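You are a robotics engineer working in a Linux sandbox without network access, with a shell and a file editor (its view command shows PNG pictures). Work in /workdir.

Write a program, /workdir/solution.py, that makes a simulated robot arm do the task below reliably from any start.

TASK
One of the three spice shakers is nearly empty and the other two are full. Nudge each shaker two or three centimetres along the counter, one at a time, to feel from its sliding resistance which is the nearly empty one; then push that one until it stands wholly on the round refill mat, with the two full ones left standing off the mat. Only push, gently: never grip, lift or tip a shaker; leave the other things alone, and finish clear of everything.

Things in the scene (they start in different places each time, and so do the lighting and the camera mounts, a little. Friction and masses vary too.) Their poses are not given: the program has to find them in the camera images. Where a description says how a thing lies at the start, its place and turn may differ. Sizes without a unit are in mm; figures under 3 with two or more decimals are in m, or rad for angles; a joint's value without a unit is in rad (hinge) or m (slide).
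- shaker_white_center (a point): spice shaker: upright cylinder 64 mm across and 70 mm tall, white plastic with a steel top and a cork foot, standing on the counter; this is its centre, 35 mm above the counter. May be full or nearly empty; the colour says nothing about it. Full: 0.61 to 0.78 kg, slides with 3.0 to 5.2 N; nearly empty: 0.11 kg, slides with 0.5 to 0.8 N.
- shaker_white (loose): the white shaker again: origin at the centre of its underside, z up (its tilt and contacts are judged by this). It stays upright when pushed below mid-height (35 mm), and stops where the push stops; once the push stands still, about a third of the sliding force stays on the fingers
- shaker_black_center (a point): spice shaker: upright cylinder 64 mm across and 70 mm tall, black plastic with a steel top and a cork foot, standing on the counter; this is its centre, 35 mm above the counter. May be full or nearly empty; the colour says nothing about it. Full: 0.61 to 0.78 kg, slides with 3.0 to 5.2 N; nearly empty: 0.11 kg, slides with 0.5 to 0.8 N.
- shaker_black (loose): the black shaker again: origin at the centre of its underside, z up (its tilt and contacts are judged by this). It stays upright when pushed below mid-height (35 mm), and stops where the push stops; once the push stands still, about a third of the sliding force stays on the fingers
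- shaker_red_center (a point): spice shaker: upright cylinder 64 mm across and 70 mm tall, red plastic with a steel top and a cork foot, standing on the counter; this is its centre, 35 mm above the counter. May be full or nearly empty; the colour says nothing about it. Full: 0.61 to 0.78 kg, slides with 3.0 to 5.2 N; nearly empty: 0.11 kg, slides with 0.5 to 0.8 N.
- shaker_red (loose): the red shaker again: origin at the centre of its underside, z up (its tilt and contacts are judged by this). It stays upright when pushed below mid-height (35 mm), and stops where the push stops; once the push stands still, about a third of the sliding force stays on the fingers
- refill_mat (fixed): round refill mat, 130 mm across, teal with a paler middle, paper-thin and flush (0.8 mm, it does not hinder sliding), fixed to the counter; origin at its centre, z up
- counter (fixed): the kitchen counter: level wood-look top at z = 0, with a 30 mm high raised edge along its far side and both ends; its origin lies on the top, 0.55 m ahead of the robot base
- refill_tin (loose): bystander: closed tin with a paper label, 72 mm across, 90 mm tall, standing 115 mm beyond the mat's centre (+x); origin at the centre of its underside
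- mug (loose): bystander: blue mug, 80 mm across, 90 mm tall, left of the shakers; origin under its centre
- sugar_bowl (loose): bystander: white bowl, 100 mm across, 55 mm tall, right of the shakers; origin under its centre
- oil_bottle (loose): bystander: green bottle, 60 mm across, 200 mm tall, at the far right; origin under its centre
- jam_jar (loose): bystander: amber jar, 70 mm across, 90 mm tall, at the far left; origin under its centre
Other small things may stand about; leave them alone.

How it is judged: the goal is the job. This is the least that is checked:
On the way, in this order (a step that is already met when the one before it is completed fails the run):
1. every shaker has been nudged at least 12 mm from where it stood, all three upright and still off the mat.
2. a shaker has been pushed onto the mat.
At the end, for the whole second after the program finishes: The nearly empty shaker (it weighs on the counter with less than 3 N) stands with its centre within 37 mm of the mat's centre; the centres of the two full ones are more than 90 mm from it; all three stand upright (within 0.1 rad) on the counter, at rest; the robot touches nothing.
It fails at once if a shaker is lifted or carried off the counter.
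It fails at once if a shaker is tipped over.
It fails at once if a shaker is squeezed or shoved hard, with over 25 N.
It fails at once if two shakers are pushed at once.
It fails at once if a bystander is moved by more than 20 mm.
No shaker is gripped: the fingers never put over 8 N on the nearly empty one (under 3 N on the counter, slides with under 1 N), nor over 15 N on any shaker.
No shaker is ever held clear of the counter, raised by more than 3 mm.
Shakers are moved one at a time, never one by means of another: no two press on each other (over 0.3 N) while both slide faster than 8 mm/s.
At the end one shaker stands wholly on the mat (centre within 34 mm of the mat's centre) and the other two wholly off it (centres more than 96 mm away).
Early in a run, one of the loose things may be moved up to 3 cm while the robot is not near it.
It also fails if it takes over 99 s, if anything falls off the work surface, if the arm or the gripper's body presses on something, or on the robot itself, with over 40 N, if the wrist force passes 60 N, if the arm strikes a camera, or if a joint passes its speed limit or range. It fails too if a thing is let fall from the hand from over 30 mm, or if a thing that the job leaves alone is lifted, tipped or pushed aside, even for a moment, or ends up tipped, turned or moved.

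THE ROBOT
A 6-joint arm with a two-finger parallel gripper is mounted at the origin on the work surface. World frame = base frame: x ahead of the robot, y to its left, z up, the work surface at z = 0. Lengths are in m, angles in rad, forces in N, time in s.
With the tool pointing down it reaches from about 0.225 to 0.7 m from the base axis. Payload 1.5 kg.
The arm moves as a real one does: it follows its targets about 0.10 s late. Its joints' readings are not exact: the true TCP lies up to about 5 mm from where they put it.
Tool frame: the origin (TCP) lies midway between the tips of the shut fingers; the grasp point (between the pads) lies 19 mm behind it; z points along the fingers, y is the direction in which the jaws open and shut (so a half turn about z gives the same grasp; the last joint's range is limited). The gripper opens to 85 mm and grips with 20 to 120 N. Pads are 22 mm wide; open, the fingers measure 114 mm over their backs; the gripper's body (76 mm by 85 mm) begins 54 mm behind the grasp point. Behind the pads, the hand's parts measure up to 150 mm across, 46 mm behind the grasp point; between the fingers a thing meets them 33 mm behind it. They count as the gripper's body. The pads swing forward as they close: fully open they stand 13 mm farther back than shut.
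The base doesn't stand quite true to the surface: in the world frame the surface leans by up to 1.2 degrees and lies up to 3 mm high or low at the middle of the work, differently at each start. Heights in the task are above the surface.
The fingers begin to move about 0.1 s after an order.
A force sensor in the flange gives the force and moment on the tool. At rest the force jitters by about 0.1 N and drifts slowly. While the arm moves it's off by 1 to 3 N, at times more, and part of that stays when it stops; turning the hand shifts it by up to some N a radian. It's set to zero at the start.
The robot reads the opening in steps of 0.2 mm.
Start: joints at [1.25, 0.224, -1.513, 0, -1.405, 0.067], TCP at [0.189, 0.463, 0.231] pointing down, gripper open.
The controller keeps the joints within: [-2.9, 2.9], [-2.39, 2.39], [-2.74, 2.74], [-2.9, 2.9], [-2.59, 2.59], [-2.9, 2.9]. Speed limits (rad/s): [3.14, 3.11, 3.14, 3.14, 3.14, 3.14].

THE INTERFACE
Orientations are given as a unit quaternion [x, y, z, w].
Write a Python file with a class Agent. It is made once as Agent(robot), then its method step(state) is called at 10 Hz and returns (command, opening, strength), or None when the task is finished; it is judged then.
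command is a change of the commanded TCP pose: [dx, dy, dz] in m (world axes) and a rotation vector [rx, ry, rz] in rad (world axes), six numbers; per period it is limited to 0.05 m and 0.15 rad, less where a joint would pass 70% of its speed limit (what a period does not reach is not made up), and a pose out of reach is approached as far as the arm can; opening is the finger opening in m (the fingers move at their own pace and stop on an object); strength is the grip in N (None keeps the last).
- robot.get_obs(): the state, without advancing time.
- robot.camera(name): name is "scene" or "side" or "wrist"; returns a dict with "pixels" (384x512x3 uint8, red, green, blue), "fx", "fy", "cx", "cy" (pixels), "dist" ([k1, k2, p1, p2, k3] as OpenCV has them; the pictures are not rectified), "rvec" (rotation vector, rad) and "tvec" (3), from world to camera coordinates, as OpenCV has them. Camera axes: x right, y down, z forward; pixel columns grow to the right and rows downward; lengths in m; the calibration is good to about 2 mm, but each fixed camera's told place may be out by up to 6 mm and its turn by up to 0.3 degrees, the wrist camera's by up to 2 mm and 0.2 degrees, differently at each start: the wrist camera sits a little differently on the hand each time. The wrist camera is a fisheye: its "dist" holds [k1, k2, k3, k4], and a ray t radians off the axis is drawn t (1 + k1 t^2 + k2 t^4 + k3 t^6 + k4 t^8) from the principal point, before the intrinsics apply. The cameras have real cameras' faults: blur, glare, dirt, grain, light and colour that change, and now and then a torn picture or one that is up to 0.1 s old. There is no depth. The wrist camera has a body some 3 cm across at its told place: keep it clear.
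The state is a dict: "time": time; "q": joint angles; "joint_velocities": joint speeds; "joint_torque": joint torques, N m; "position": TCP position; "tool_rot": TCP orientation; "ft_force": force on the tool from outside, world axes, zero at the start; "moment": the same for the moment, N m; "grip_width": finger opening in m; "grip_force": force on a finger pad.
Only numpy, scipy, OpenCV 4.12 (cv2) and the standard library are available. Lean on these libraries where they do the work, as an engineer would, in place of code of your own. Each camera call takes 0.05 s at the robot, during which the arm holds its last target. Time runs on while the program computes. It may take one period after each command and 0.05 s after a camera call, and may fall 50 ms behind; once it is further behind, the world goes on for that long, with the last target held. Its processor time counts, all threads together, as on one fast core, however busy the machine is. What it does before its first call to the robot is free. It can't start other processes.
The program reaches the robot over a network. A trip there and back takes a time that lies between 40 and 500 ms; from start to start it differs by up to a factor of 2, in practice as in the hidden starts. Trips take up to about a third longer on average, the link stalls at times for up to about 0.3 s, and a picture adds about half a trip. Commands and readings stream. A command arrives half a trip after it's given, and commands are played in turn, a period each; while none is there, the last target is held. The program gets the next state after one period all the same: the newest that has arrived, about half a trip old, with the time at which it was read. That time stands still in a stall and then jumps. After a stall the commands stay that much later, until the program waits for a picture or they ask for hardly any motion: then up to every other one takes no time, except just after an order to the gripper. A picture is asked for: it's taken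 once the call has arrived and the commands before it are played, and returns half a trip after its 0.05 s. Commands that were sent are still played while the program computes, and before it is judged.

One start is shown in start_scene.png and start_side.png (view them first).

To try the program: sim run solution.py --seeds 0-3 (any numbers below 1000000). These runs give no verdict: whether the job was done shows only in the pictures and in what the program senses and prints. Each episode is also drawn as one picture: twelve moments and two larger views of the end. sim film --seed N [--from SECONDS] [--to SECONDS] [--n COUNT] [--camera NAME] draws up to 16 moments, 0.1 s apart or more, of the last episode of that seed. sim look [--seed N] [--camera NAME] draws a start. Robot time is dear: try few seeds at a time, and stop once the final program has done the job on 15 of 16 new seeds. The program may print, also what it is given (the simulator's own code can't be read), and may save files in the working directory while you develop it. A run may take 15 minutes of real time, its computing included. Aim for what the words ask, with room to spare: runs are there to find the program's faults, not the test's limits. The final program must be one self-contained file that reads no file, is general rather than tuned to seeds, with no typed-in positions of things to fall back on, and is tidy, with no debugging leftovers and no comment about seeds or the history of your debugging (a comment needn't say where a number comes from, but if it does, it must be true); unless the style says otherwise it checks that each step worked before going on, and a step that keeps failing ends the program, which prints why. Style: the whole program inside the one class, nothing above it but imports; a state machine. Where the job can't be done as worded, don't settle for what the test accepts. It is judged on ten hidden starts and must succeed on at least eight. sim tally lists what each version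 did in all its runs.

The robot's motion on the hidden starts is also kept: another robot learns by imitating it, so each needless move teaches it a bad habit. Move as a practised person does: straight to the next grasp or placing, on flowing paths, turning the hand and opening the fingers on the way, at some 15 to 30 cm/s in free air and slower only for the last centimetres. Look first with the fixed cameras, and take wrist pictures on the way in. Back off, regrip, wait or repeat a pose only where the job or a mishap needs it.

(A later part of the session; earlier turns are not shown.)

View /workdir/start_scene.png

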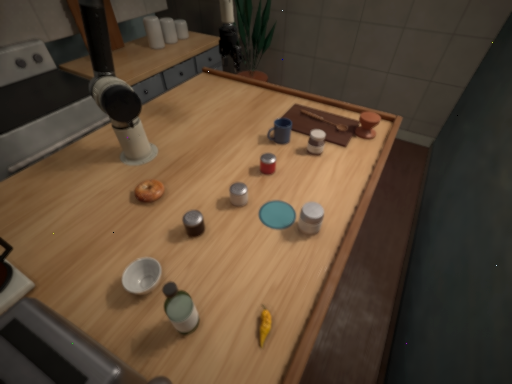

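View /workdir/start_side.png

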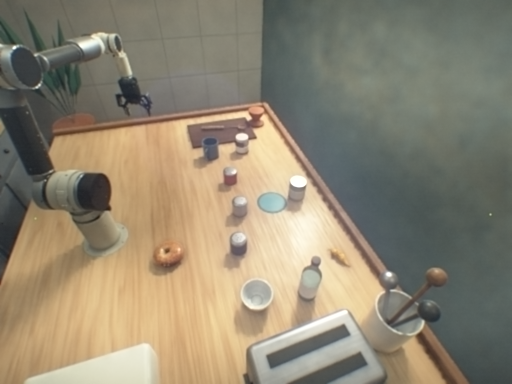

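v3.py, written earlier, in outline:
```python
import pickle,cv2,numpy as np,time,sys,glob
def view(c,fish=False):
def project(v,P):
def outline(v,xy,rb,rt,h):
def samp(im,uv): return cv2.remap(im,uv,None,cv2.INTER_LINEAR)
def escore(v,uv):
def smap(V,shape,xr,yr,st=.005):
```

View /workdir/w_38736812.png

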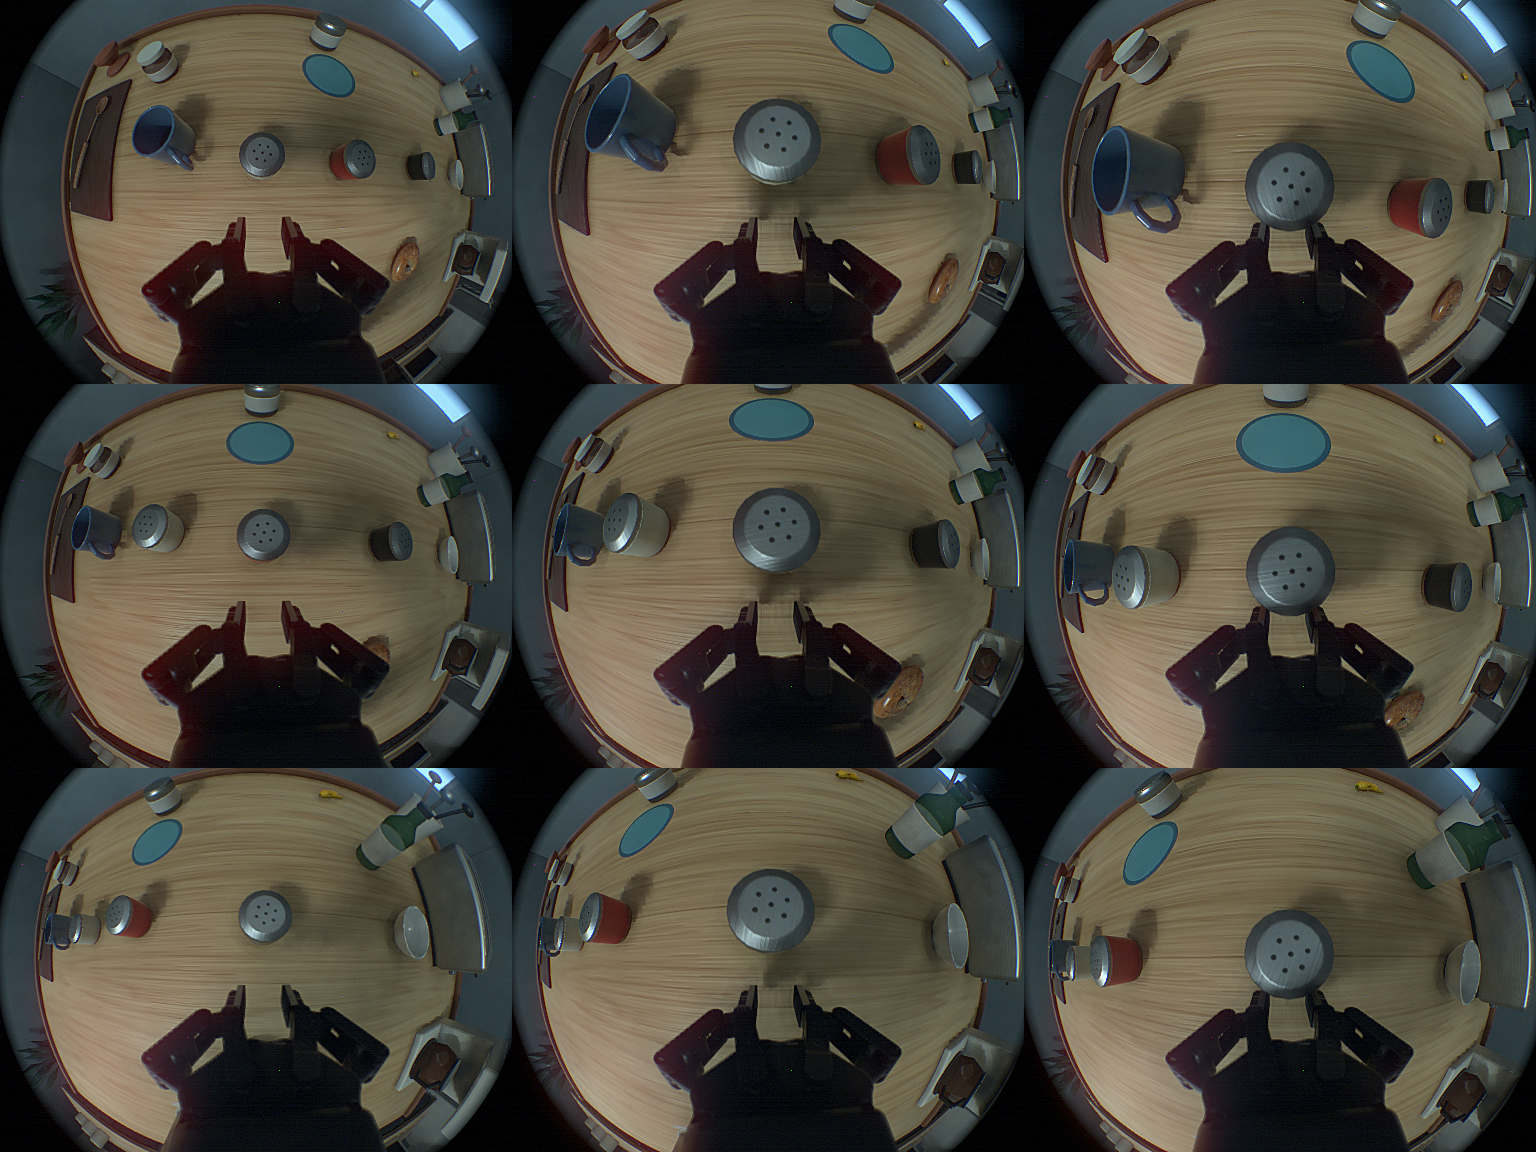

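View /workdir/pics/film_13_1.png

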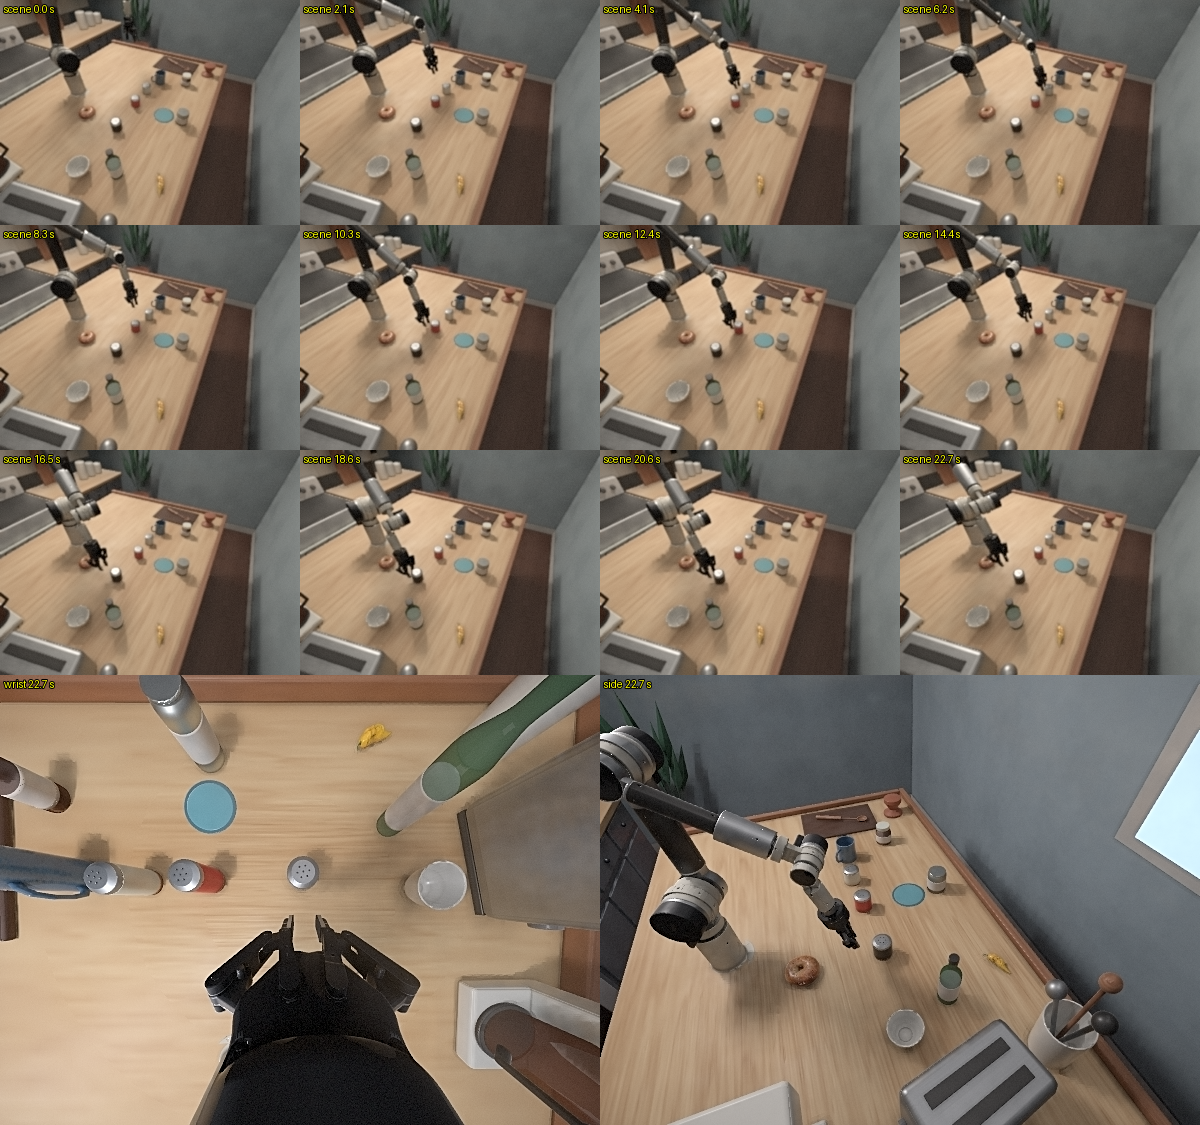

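```bash
cd /workdir; tail -n +195 a1.txt | grep -E "push|hold" | cut -c1-150; python3 -c "
import cv2,numpy as np
a=cv2.imread('w_38736812.png');b=cv2.imread('w_c1d25bde.png')
def cr(im,x,y): return cv2.resize(im[y-64:y+64,x-64:x+64],None,fx=4,fy=4,interpolation=cv2.INTER_CUBIC)
cv2.imwrite('m.png',np.vstack([np.hstack([cr(i,1290,190),cr(i,1420,208),cr(i,636,525)]) for i in (a,b)]))"
```

View /workdir/m.png

View /workdir/w_c1d25bde.png

```text
push    3.97 cmd  418.9   22.0 pos [414.75 155.05  22.02] F [ 0.52  3.39 -0.27] M [ 1.09  1.61 -0.  ] 0.0340 0.0
push    3.97 cmd  422.9   22.0 pos [414.75 155.05  22.02] F [ 0.52  3.39 -0.27] M [ 1.09  1.61 -0.  ] 0.0340 0.0
push    4.25 cmd  426.8   22.0 pos [414.74 155.06  22.02] F [ 0.53  3.37 -0.14] M [ 1.09  1.55 -0.03] 0.0340 0.0
push    4.34 cmd  430.7   22.0 pos [414.86 154.69  22.01] F [ 0.5   3.33 -0.6 ] M [1.16 1.56 0.  ] 0.0340 0.0
push    4.44 cmd  434.6   22.0 pos [417.15 153.79  22.05] F [-0.02  2.63 -0.76] M [ 0.98  1.88 -0.04] 0.0340 0.0
push    4.54 cmd  438.6   22.0 pos [422.96 154.4   22.83] F [ 0.2   3.68 -1.3 ] M [ 1.13  1.56 -0.02] 0.0340 0.0
push    4.65 cmd  442.5   22.0 pos [428.06 155.26  22.87] F [ 0.61  3.02 -0.65] M [ 1.03  1.66 -0.01] 0.0340 0.0
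push    4.75 cmd  446.4   22.0 pos [432.29 155.67  22.81] F [0.48 2.83 0.32] M [ 1.03  1.6  -0.06] 0.0340 0.0
push    4.84 cmd  450.4   22.0 pos [435.49 155.45  22.66] F [0.02 3.34 0.21] M [ 1.01  1.84 -0.1 ] 0.0340 0.0
push    4.94 cmd  454.3   22.0 pos [439.26 155.37  22.63] F [-0.67  3.3  -0.65] M [ 1.16  1.89 -0.03] 0.0340 0.0
push    5.05 cmd  458.2   22.0 pos [443.38 155.35  22.62] F [ 0.04  3.72 -1.  ] M [ 1.13  1.75 -0.03] 0.0340 0.0
push    5.14 cmd  462.1   22.0 pos [446.91 155.31  22.6 ] F [-0.29  3.96 -1.09] M [ 1.16  1.94 -0.13] 0.0340 0.0
push    5.24 cmd  466.1   22.0 pos [450.77 155.3   22.59] F [ 0.28  2.97 -1.1 ] M [ 0.91  1.81 -0.05] 0.0340 0.0
push    5.35 cmd  470.0   22.0 pos [454.39 154.98  22.31] F [-3.15  2.13  0.65] M [-0.39  5.02 -0.88] 0.0340 1.2
hold    5.44 cmd  470.0   22.0 pos [458.15 155.04  22.35] F [-2.64  2.93  0.21] M [-0.01  4.77 -0.72] 0.0340 1.0
hold    5.55 cmd  470.0   22.0 pos [462.5  155.14  22.36] F [-2.42  3.09 -0.49] M [ 0.81  5.36 -0.18] 0.0340 0.9
hold    5.64 cmd  470.0   22.0 pos [466.15 155.2   22.36] F [-1.85  3.73 -0.71] M [ 0.97  5.31 -0.02] 0.0340 0.9
hold    5.74 cmd  470.0   22.0 pos [469.68 155.28  22.43] F [-0.75  2.7  -0.61] M [ 0.87  4.51 -0.04] 0.0340 0.7
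hold    5.84 cmd  470.0   22.0 pos [470.23 155.22  22.33] F [-1.73  3.59 -0.82] M [1.47 4.6  0.09] 0.0340 0.7
hold    5.95 cmd  470.0   22.0 pos [470.21 155.22  22.33] F [-1.9   3.47 -0.83] M [1.45 4.53 0.07] 0.0340 0.7
hold    6.05 cmd  470.0   22.0 pos [470.22 155.23  22.32] F [-1.75  3.48 -0.78] M [1.42 4.46 0.07] 0.0340 0.7
push   11.01 cmd  388.9   22.0 pos [385.12 -29.56  22.79] F [-0.25  3.54 -0.23] M [ 1.14  1.82 -0.02] 0.0340 0.0
push   11.10 cmd  392.9   22.0 pos [385.13 -29.55  22.79] F [-0.17  3.47 -0.32] M [ 1.12  1.79 -0.06] 0.0340 0.0
push   11.21 cmd  396.8   22.0 pos [384.79 -29.56  22.16] F [-0.1   3.12  0.29] M [ 1.    1.62 -0.03] 0.0340 0.0
push   11.30 cmd  400.7   22.0 pos [384.35 -29.57  20.01] F [-0.93  3.2  -0.73] M [ 1.    2.25 -0.09] 0.0340 0.0
push   11.41 cmd  404.6   22.0 pos [390.01 -29.5   20.64] F [-0.25  3.62 -1.32] M [ 1.05  1.72 -0.1 ] 0.0340 0.0
push   11.50 cmd  408.6   22.0 pos [395.1  -29.44  21.55] F [ 0.96  3.08 -1.21] M [ 1.1   1.61 -0.02] 0.0340 0.0
push   11.60 cmd  412.5   22.0 pos [399.53 -29.6   21.99] F [-0.32  3.03 -1.24] M [ 0.95  1.81 -0.01] 0.0340 0.0
push   11.70 cmd  416.4   22.0 pos [404.   -29.87  22.34] F [ 0.08  3.05 -1.05] M [ 0.91  1.7  -0.11] 0.0340 0.0
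push   11.81 cmd  420.4   22.0 pos [408.76 -29.87  22.59] F [0.34 3.06 0.01] M [ 1.01  1.68 -0.04] 0.0340 0.0
push   11.90 cmd  424.3   22.0 pos [412.71 -29.84  22.73] F [-0.52  2.41  0.12] M [ 0.97  1.72 -0.08] 0.0340 0.0
push   12.00 cmd  428.2   22.0 pos [416.85 -29.82  22.82] F [ 0.43  2.33 -0.46] M [ 0.97  1.71 -0.04] 0.0340 0.0
push   12.10 cmd  432.1   22.0 pos [420.26 -29.83  22.69] F [ 0.15  2.59 -0.51] M [ 0.94  1.69 -0.03] 0.0340 0.0
push   12.21 cmd  436.1   22.0 pos [424.32 -29.82  22.66] F [-0.49  3.29 -0.55] M [ 1.08  1.72 -0.04] 0.0340 0.0
push   12.30 cmd  440.0   22.0 pos [427.71 -29.84  22.58] F [-0.67  2.53 -0.79] M [ 0.72  2.17 -0.16] 0.0340 0.2
hold   12.41 cmd  440.0   22.0 pos [431.86 -29.84  22.55] F [-0.46  3.29 -0.72] M [ 1.31  2.25 -0.04] 0.0340 0.1
hold   12.51 cmd  440.0   22.0 pos [435.78 -29.85  22.57] F [ 0.13  2.8  -0.56] M [ 1.13  2.14 -0.01] 0.0340 0.1
hold   12.60 cmd  440.0   22.0 pos [439.22 -29.86  22.57] F [-0.26  3.76 -0.78] M [ 1.18  2.04 -0.11] 0.0340 0.1
hold   12.70 cmd  440.0   22.0 pos [440.32 -29.87  22.44] F [-0.43  3.21  0.23] M [ 1.    2.05 -0.04] 0.0340 0.1
hold   12.81 cmd  440.0   22.0 pos [440.29 -29.88  22.42] F [-0.3   2.99  0.18] M [ 1.01  1.95 -0.07] 0.0340 0.1
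hold   12.90 cmd  440.0   22.0 pos [440.28 -29.88  22.42] F [-0.3   3.12  0.07] M [ 1.04  1.99 -0.09] 0.0340 0.1
hold   13.00 cmd  440.0   22.0 pos [440.3  -29.88  22.44] F [-0.37  3.09  0.2 ] M [ 1.02  1.94 -0.06] 0.0340 0.1
push   17.88 cmd  413.9   22.0 pos [ 410.03 -224.7    22.24] F [ 0.66  3.35 -0.18] M [ 1.06  1.5  -0.  ] 0.0340 0.0
push   17.98 cmd  417.9   22.0 pos [ 410.03 -224.69   22.24] F [ 0.87  3.25 -0.15] M [ 1.08  1.42 -0.  ] 0.0340 0.0
push   18.08 cmd  421.8   22.0 pos [ 410.15 -224.44   22.23] F [ 1.03  2.69 -0.11] M [ 0.81  1.5  -0.02] 0.0340 0.0
push   18.18 cmd  425.7   22.0 pos [ 410.89 -222.98   21.31] F [-0.02  2.3  -0.36] M [0.98 1.96 0.03] 0.0340 0.0
push   18.28 cmd  429.6   22.0 pos [ 416.08 -223.1    21.5 ] F [-0.23  2.97 -1.95] M [ 1.05  1.75 -0.03] 0.0340 0.0
push   18.38 cmd  433.6   22.0 pos [ 421.35 -224.07   22.17] F [-0.15  2.69 -0.81] M [ 0.95  1.69 -0.08] 0.0340 0.0
push   18.48 cmd  437.5   22.0 pos [ 425.57 -224.76   22.44] F [-0.67  3.94 -0.25] M [ 1.18  1.81 -0.07] 0.0340 0.0
push   18.57 cmd  441.4   22.0 pos [ 429.52 -224.92   22.51] F [-1.03  2.77 -1.01] M [ 1.07  1.75 -0.08] 0.0340 0.0
push   18.68 cmd  445.4   22.0 pos [ 433.51 -224.81   22.49] F [-1.15  3.35 -0.7 ] M [ 1.04  1.93 -0.07] 0.0340 0.0
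push   18.78 cmd  449.3   22.0 pos [ 437.38 -224.81   22.54] F [-0.55  3.01 -1.07] M [ 1.16  1.75 -0.03] 0.0340 0.0
push   18.88 cmd  453.2   22.0 pos [ 440.9  -224.8    22.55] F [-0.11  2.4   0.07] M [ 1.01  1.69 -0.04] 0.0340 0.0
push   18.98 cmd  457.1   22.0 pos [ 444.8  -224.79   22.56] F [-0.1   2.78 -0.41] M [ 1.03  1.66 -0.05] 0.0340 0.0
push   19.07 cmd  461.1   22.0 pos [ 448.62 -224.76   22.53] F [-2.19  2.96 -0.11] M [0.6  5.62 0.15] 0.0340 0.9
push   19.18 cmd  465.0   22.0 pos [ 452.02 -224.52   22.28] F [-1.72  4.38  0.2 ] M [2.51 4.55 0.62] 0.0340 1.0
hold   19.27 cmd  465.0   22.0 pos [ 456.19 -224.61   22.4 ] F [-1.89  3.73 -0.33] M [2.08 4.57 0.52] 0.0340 0.8
hold   19.38 cmd  465.0   22.0 pos [ 460.49 -224.72   22.39] F [-2.05  2.83 -0.14] M [1.11 4.95 0.02] 0.0340 0.8
hold   19.48 cmd  465.0   22.0 pos [ 464.25 -224.79   22.41] F [-1.22  3.19 -0.73] M [1.28 4.28 0.  ] 0.0340 0.6
hold   19.57 cmd  465.0   22.0 pos [ 465.23 -224.75   22.34] F [-1.57  3.61 -0.45] M [ 1.01  4.44 -0.18] 0.0340 0.7
hold   19.68 cmd  465.0   22.0 pos [ 465.2  -224.76   22.32] F [-1.34  3.52 -0.57] M [ 1.02  4.17 -0.13] 0.0340 0.6
hold   19.77 cmd  465.0   22.0 pos [ 465.2  -224.75   22.34] F [-1.47  3.47 -0.62] M [ 1.03  4.25 -0.13] 0.0340 0.6
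hold   19.88 cmd  465.0   22.0 pos [ 465.2  -224.77   22.33] F [-1.42  3.63 -0.76] M [ 1.03  4.19 -0.16] 0.0340 0.6
```

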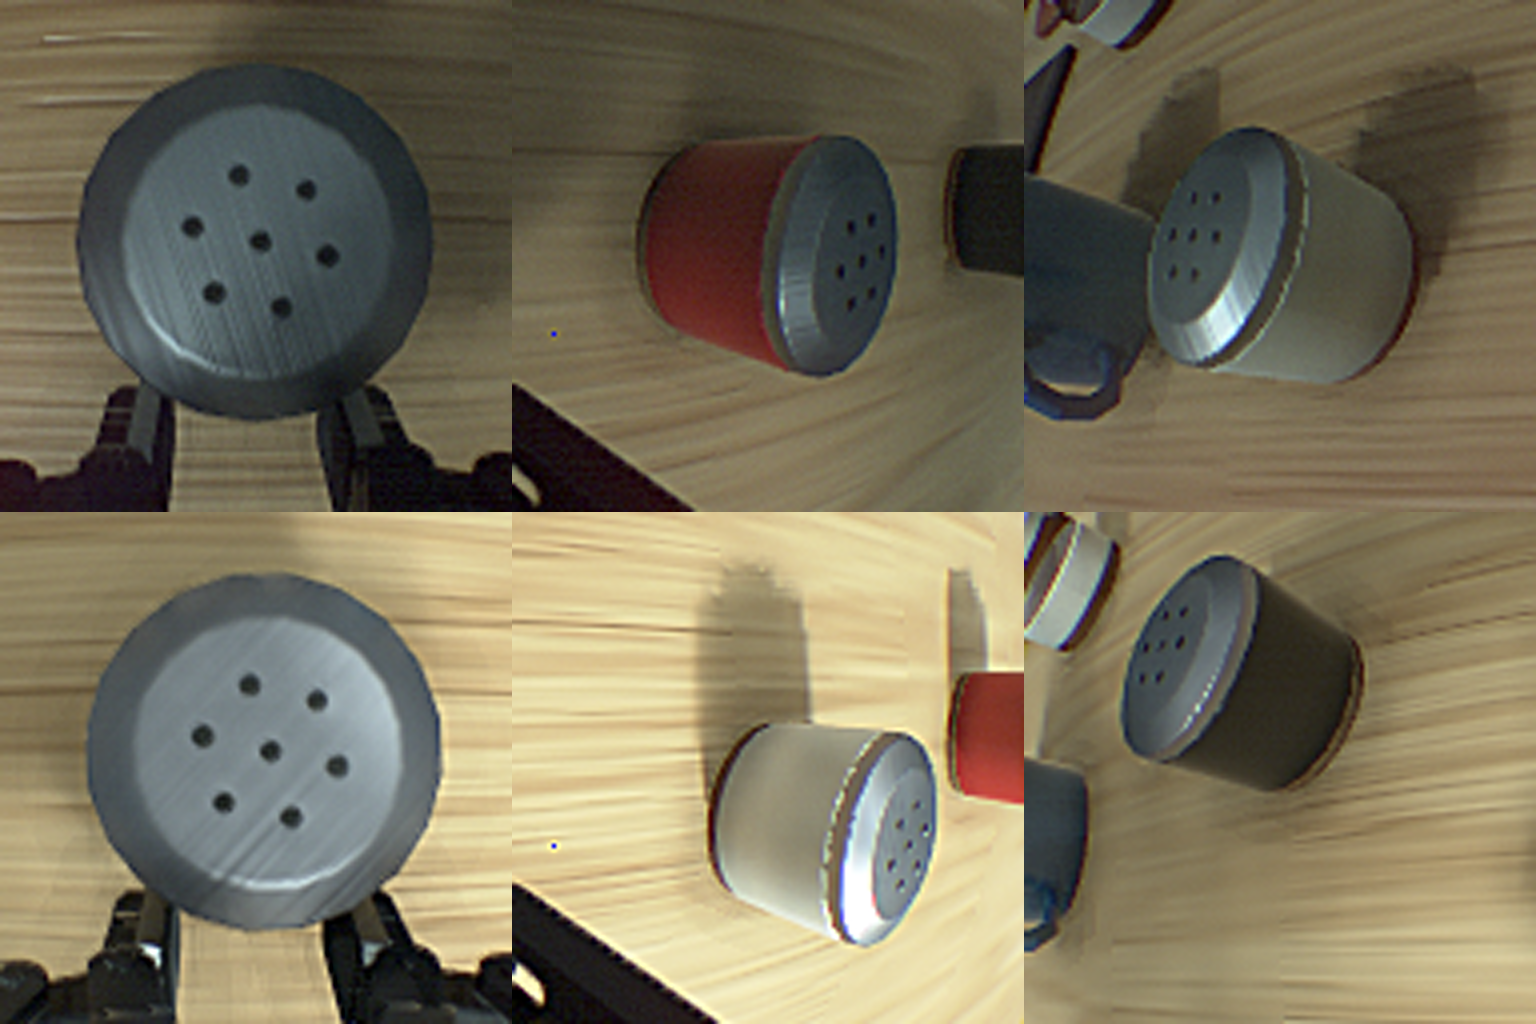

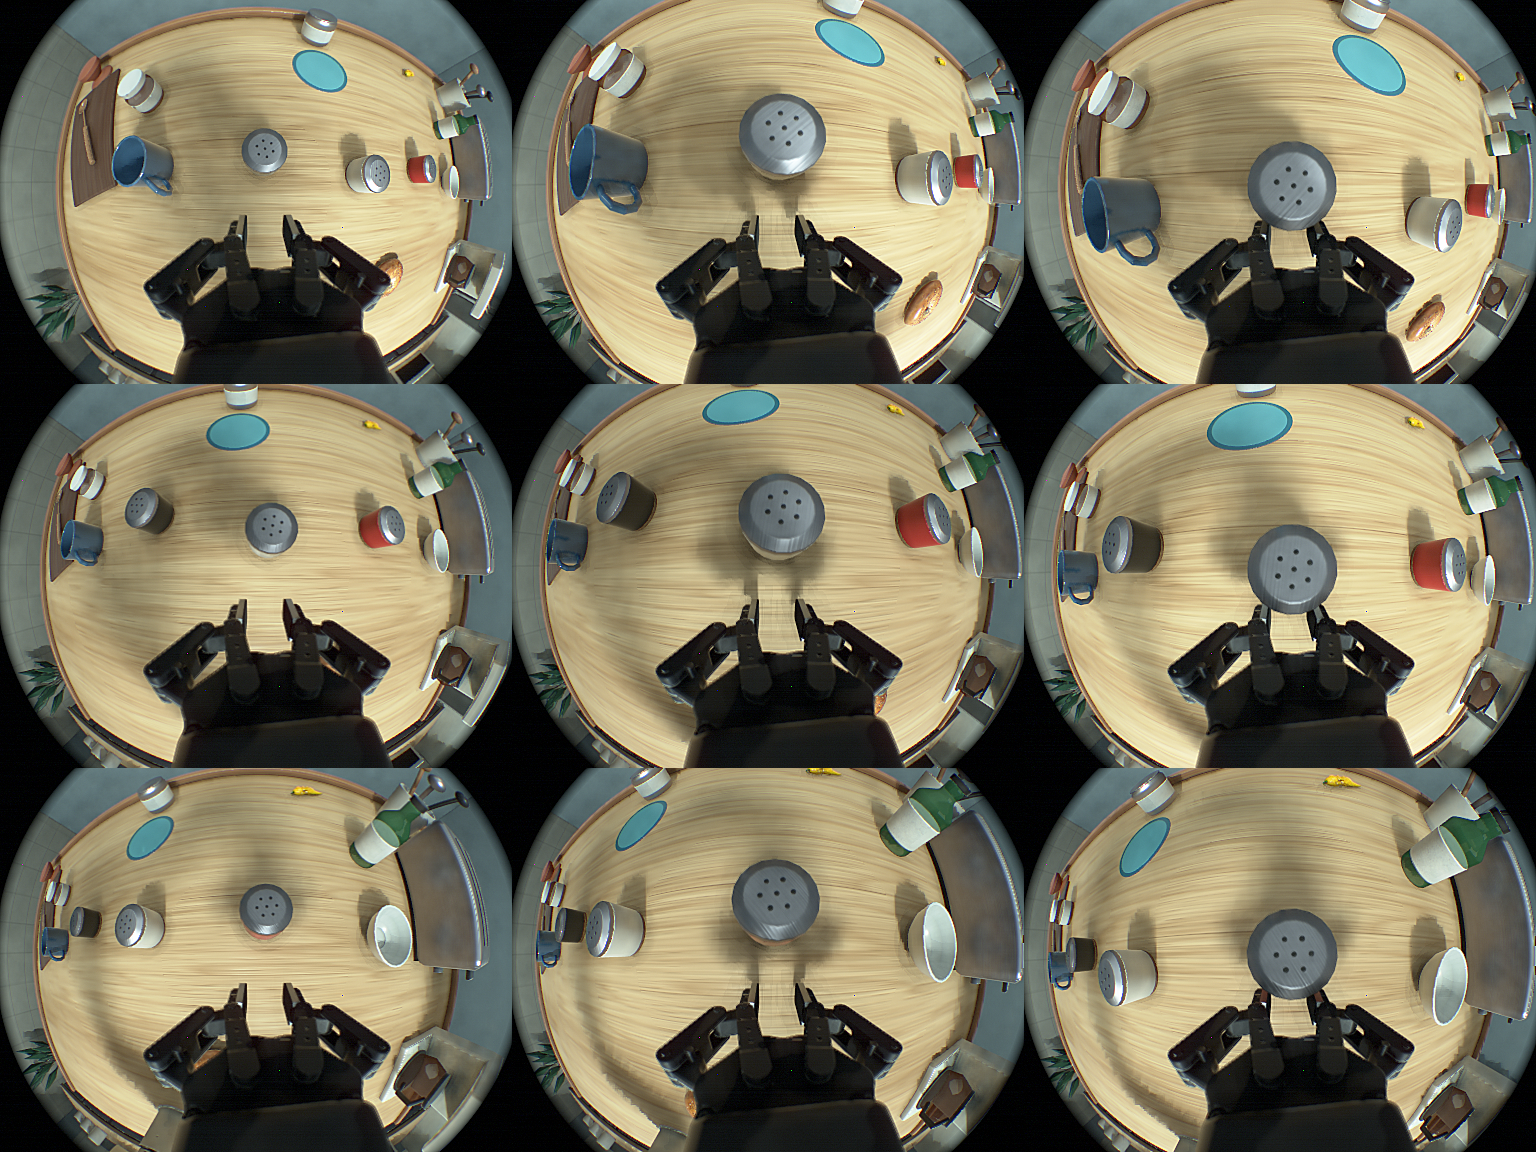

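```bash
cd /workdir; cat > v4.py <<'E'
from v3 import *
from scipy.optimize import least_squares
from scipy.spatial import ConvexHull
def sil(v,c,prof,n=48):
    """3D offsets of silhouette points"""
    prof=np.array(prof); a=np.linspace(0,2*np.pi,72,endpoint=False)
    P=np.vstack([np.c_[r*np.cos(a),r*np.sin(a),z+0*a] for r,z in prof])
    d=P+c-v['C']; g=d[:,:2]/-d[:,2:]
    H=P[ConvexHull(g).vertices]; H=np.vstack([H,H[:1]])
    s=np.r_[0,np.cumsum(np.linalg.norm(np.diff(project(v,H+c),axis=0),axis=1))]
    u=np.linspace(0,s[-1],n,endpoint=False)
    return np.stack([np.interp(u,s,H[:,k]) for k in range(3)],1)
def proj64(v,P):
    K=np.array([[v['fx'],0,v['cx']],[0,v['fy'],v['cy']],[0,0,1]])
    return cv2.fisheye.projectPoints(np.ascontiguousarray(P.reshape(1,-1,3),float),np.array(v['rvec']),np.array(v['tvec']),K,np.array(v['dist']))[0].reshape(P.shape[:-1]+(2,))
def fit(v,c,prof):
    O=sil(v,c,prof)
    g=np.arange(-.045,.0451,.0025); G=np.stack(np.meshgrid(g,g,[0]),-1).reshape(-1,3)+c
    s=escore(v,project(v,(G[:,None]+O).astype(np.float32))); c=G[s.argmax()]
    for w in (4,3,2):
        O=sil(v,c,prof); uv=proj64(v,O+c); t=np.roll(uv,-1,0)-np.roll(uv,1,0); n=t[:,::-1]*[1,-1]/np.linalg.norm(t,axis=1,keepdims=True)
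        k=np.arange(-w-.5,w+.51,.25)
        F=samp(v['F'],(uv[:,None]+k[:,None]*n[:,None]).astype(np.float32))
        e=np.linalg.norm(F[:,4:]-F[:,:-4],axis=2); k=k[2:-2]
        off=k[(e*np.exp(-.5*(k/w)**2)).argmax(1)]; q=uv+off[:,None]*n
        r=least_squares(lambda x:((proj64(v,O+x)-q)*n).sum(1),c,loss='cauchy',f_scale=.5,x_scale=.001); c=r.x
    return c,s.max(),escore(v,proj64(v,O+c)[None].astype(np.float32))[0],np.mean(abs(r.fun)<.7)
if __name__=='__main__':
  sh=float(sys.argv[1])
  for f,S,m in (('38736812',[[.45,.22],[.455,.065],[.46,-.16]],[.66,.06]),('c1d25bde',[[.485,.155],[.455,-.03],[.48,-.225]],[.69,.025])):
    log,pics=pickle.load(open(f'data/e_{f}.pkl','rb'))
    for n,t,c,o in pics[2:]:
        v=view(c,True); print(f"{t:5s}",o['position']*1e3,end=' | ')
        for s in S+[m]:
            p,a,b,i=fit(v,np.r_[s,0.],[(.0318,0),(.0318,sh),(.0225,.07)] if s is not m else [(.065,0)])
            print('%6.1f %6.1f %5.1f'%tuple(p*1e3),'(%.2f %.2f %.2f)'%(a,b,i),end=' | ')
        print()
E
python3 v4.py .060;  python3 v4.py .062
```

```text
in    [370.494 221.029 132.637] |  449.6  221.5  -0.5 (0.79 0.84 0.88) |  450.2   63.0   1.3 (0.84 0.84 0.92) |  459.7 -186.4 -10.7 (0.84 0.83 0.85) |  661.7   63.1  -7.1 (0.96 0.97 1.00) | 
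tare  [379.858 220.012  22.127] |  450.4  221.3   3.4 (0.58 0.80 0.85) |  450.9   61.2   2.7 (0.71 0.77 0.71) |  459.6 -183.1   0.3 (0.79 0.77 0.75) |  662.7   62.9  -3.9 (0.96 0.97 0.96) | 
hold  [435.265 220.17   22.36 ] |  470.9  221.1   2.8 (0.48 0.80 0.98) |  448.3   59.3   0.3 (0.73 0.77 0.69) |  455.9 -186.7  -1.9 (0.77 0.78 0.83) |  659.9   64.1  -2.8 (0.96 0.97 0.96) | 
over  [373.952  65.377 100.354] |  471.1  224.5   2.5 (0.73 0.80 0.90) |  451.2   67.0  -0.4 (0.82 0.85 0.85) |  458.9 -169.1  -4.5 (0.81 0.81 0.90) |  661.4   67.8  -6.2 (0.95 0.97 1.00) | 
tare  [385.     65.451  22.693] |  472.1  225.2   2.7 (0.66 0.67 0.67) |  451.2   67.1   3.3 (0.62 0.89 0.98) |  458.7 -168.6   0.4 (0.74 0.76 0.69) |  661.3   68.1  -3.6 (0.96 0.97 0.96) | 
hold  [440.292  65.218  22.382] |  470.6  225.6   3.3 (0.59 0.67 0.67) |  475.3   65.4   2.9 (0.68 0.84 0.98) |  455.8 -167.8   0.9 (0.76 0.77 0.69) |  659.0   68.2  -2.7 (0.96 0.97 0.98) | 
over  [ 378.285 -157.253   99.611] |  470.7  229.1   1.9 (0.66 0.68 0.85) |  476.5   72.9   0.6 (0.84 0.86 0.94) |  459.6 -155.3  -0.6 (0.82 0.83 0.83) |  662.9   75.2  -5.3 (0.97 0.97 1.00) | 
tare  [ 390.325 -160.243   22.686] |  470.6  226.1   4.5 (0.46 0.50 0.81) |  476.2   71.5   1.2 (0.77 0.80 0.79) |  459.4 -154.6   3.6 (0.69 0.88 0.98) |  663.3   76.3  -3.2 (0.97 0.97 1.00) | 
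hold  [ 445.249 -159.756   22.409] |  470.6  219.2  -5.9 (0.38 0.33 0.71) |  475.1   71.2   1.1 (0.77 0.78 0.79) |  481.1 -158.4   3.4 (0.51 0.83 0.98) |  660.0   74.6  -1.8 (0.97 0.97 1.00) | 
in    [405.053 155.667 131.233] |  490.1  152.2  -2.9 (0.82 0.83 0.79) |  461.6  -33.9   5.5 (0.83 0.87 0.96) |  485.2 -240.5  -1.9 (0.89 0.88 0.85) |  703.6   19.0  -7.2 (0.98 0.98 1.00) | 
tare  [414.718 155.038  22.016] |  489.6  152.4   3.9 (0.60 0.82 0.79) |  462.3  -36.0   5.9 (0.68 0.78 0.71) |  486.8 -249.3   0.5 (0.84 0.84 0.85) |  703.8   19.5  -2.7 (0.98 0.98 1.00) | 
hold  [470.233 155.22   22.34 ] |  506.3  154.5   3.1 (0.58 0.87 0.98) |  461.3  -36.4   2.7 (0.68 0.74 0.58) |  482.8 -251.5  -0.5 (0.80 0.80 0.88) |  701.1   20.6  -1.9 (0.98 0.98 1.00) | 
over  [375.203 -28.702 100.454] |  509.3  162.1  -1.4 (0.82 0.82 0.88) |  464.0  -32.2  -0.5 (0.83 0.81 0.75) |  487.2 -231.9  -0.6 (0.90 0.91 0.94) |  705.1   25.3  -6.5 (0.97 0.98 1.00) | 
tare  [384.939 -29.533  22.748] |  511.2  166.7  -2.1 (0.77 0.77 0.65) |  463.1  -31.5   5.2 (0.56 0.83 0.75) |  487.7 -232.5   2.2 (0.83 0.86 0.75) |  706.2   26.3  -3.8 (0.98 0.98 1.00) | 
hold  [440.282 -29.872  22.42 ] |  507.2  166.0  -0.4 (0.75 0.75 0.69) |  476.7  -30.7   4.1 (0.52 0.86 0.96) |  485.1 -231.2   4.1 (0.82 0.78 0.77) |  701.9   25.7  -2.1 (0.98 0.98 1.00) | 
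over  [ 398.669 -223.37   100.021] |  511.0  183.3  -7.2 (0.85 0.84 0.92) |  477.0  -27.0   5.3 (0.77 0.86 0.94) |  487.5 -223.3   0.9 (0.85 0.86 0.77) |  705.1   33.0  -3.9 (0.98 0.98 1.00) | 
tare  [ 410.196 -225.044   22.472] |  507.7  165.8   1.3 (0.77 0.78 0.81) |  477.5  -25.1   4.1 (0.66 0.80 0.71) |  486.8 -223.0   5.1 (0.54 0.80 0.81) |  706.1   34.1  -2.2 (0.97 0.97 1.00) | 
hold  [ 465.203 -224.752   22.328] |  506.0  162.9   2.5 (0.71 0.75 0.92) |  476.4  -27.7   4.1 (0.64 0.77 0.71) |  501.1 -225.5   4.9 (0.48 0.88 1.00) |  702.9   32.4  -1.2 (0.98 0.98 1.00) | 
in    [370.494 221.029 132.637] |  449.6  221.5  -2.5 (0.77 0.84 0.90) |  450.8   60.9  -3.1 (0.85 0.84 0.94) |  460.4 -189.2 -13.1 (0.85 0.84 0.85) |  661.7   63.1  -7.1 (0.96 0.97 1.00) | 
tare  [379.858 220.012  22.127] |  450.2  221.4   1.5 (0.54 0.79 0.85) |  451.3   60.0   0.9 (0.74 0.82 0.65) |  460.3 -188.9  -2.4 (0.80 0.79 0.79) |  662.7   62.9  -3.9 (0.96 0.97 0.96) | 
hold  [435.265 220.17   22.36 ] |  470.9  221.1   0.9 (0.50 0.80 1.00) |  448.5   59.7   0.5 (0.77 0.82 0.75) |  455.8 -188.0  -2.5 (0.79 0.79 0.90) |  659.9   64.1  -2.8 (0.96 0.97 0.96) | 
over  [373.952  65.377 100.354] |  471.2  224.6   0.5 (0.75 0.79 0.81) |  451.0   67.0  -2.2 (0.84 0.85 0.85) |  459.2 -170.2  -6.0 (0.82 0.82 0.92) |  661.4   67.8  -6.2 (0.95 0.97 1.00) | 
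tare  [385.     65.451  22.693] |  472.7  226.8   0.3 (0.68 0.69 0.73) |  451.2   67.1   1.3 (0.71 0.89 0.98) |  458.9 -170.9  -1.8 (0.78 0.79 0.67) |  661.3   68.1  -3.6 (0.96 0.97 0.96) | 
hold  [440.292  65.218  22.382] |  470.4  226.6   1.1 (0.64 0.69 0.75) |  475.3   65.4   1.2 (0.79 0.83 0.96) |  455.7 -169.9  -1.1 (0.78 0.81 0.73) |  659.0   68.2  -2.7 (0.96 0.97 0.98) | 
over  [ 378.285 -157.253   99.611] |  470.9  229.6   1.6 (0.68 0.68 0.92) |  476.8   73.7  -0.6 (0.85 0.87 0.96) |  459.6 -155.3  -2.6 (0.82 0.83 0.81) |  662.9   75.2  -5.3 (0.97 0.97 1.00) | 
tare  [ 390.325 -160.243   22.686] |  470.9  227.0   3.9 (0.48 0.51 0.83) |  476.3   71.3   1.2 (0.80 0.84 0.79) |  459.4 -154.7   1.5 (0.84 0.88 0.98) |  663.3   76.3  -3.2 (0.97 0.97 1.00) | 
hold  [ 445.249 -159.756   22.409] |  470.5  218.6  -5.4 (0.39 0.35 0.69) |  475.1   70.2   1.9 (0.80 0.82 0.90) |  481.0 -158.4   1.4 (0.54 0.83 0.98) |  660.0   74.6  -1.8 (0.97 0.97 1.00) | 
in    [405.053 155.667 131.233] |  490.1  152.3  -4.9 (0.81 0.83 0.79) |  461.8  -34.9   2.7 (0.85 0.86 0.90) |  485.6 -243.7  -4.9 (0.90 0.89 0.90) |  703.6   19.0  -7.2 (0.98 0.98 1.00) | 
tare  [414.718 155.038  22.016] |  489.4  152.5   2.2 (0.79 0.83 0.81) |  462.7  -38.2   2.6 (0.73 0.79 0.71) |  487.1 -252.4  -0.9 (0.86 0.85 0.88) |  703.8   19.5  -2.7 (0.98 0.98 1.00) | 
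hold  [470.233 155.22   22.34 ] |  506.3  154.5   1.1 (0.70 0.88 0.96) |  461.2  -35.6   3.5 (0.71 0.78 0.77) |  482.7 -251.4  -0.6 (0.82 0.81 0.90) |  701.1   20.6  -1.9 (0.98 0.98 1.00) | 
over  [375.203 -28.702 100.454] |  509.9  163.4  -3.9 (0.83 0.83 0.96) |  463.9  -32.3  -2.6 (0.85 0.82 0.79) |  487.6 -233.0  -2.3 (0.91 0.91 0.96) |  705.1   25.3  -6.5 (0.97 0.98 1.00) | 
tare  [384.939 -29.533  22.748] |  508.4  160.4  -0.2 (0.81 0.82 0.69) |  463.2  -31.6   2.9 (0.73 0.83 0.83) |  488.3 -234.0   0.6 (0.87 0.88 0.75) |  706.2   26.3  -3.8 (0.98 0.98 1.00) | 
hold  [440.282 -29.872  22.42 ] |  507.4  166.0  -1.0 (0.80 0.80 0.75) |  476.7  -30.7   2.2 (0.68 0.86 0.96) |  485.2 -233.9   1.1 (0.85 0.84 0.67) |  701.9   25.7  -2.1 (0.98 0.98 1.00) | 
over  [ 398.669 -223.37   100.021] |  510.7  183.0  -7.3 (0.87 0.86 0.96) |  477.4  -25.6   2.8 (0.81 0.85 0.90) |  487.3 -223.3  -0.5 (0.86 0.88 0.85) |  705.1   33.0  -3.9 (0.98 0.98 1.00) | 
tare  [ 410.196 -225.044   22.472] |  507.4  164.4   1.5 (0.79 0.80 0.92) |  477.8  -24.4   3.3 (0.71 0.81 0.69) |  486.6 -222.9   3.4 (0.64 0.81 0.85) |  706.1   34.1  -2.2 (0.97 0.97 1.00) | 
hold  [ 465.203 -224.752   22.328] |  506.0  162.7   2.6 (0.73 0.77 0.96) |  476.3  -24.5   3.3 (0.67 0.79 0.69) |  501.1 -225.5   3.0 (0.58 0.89 1.00) |  702.9   32.4  -1.2 (0.98 0.98 1.00) |
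```

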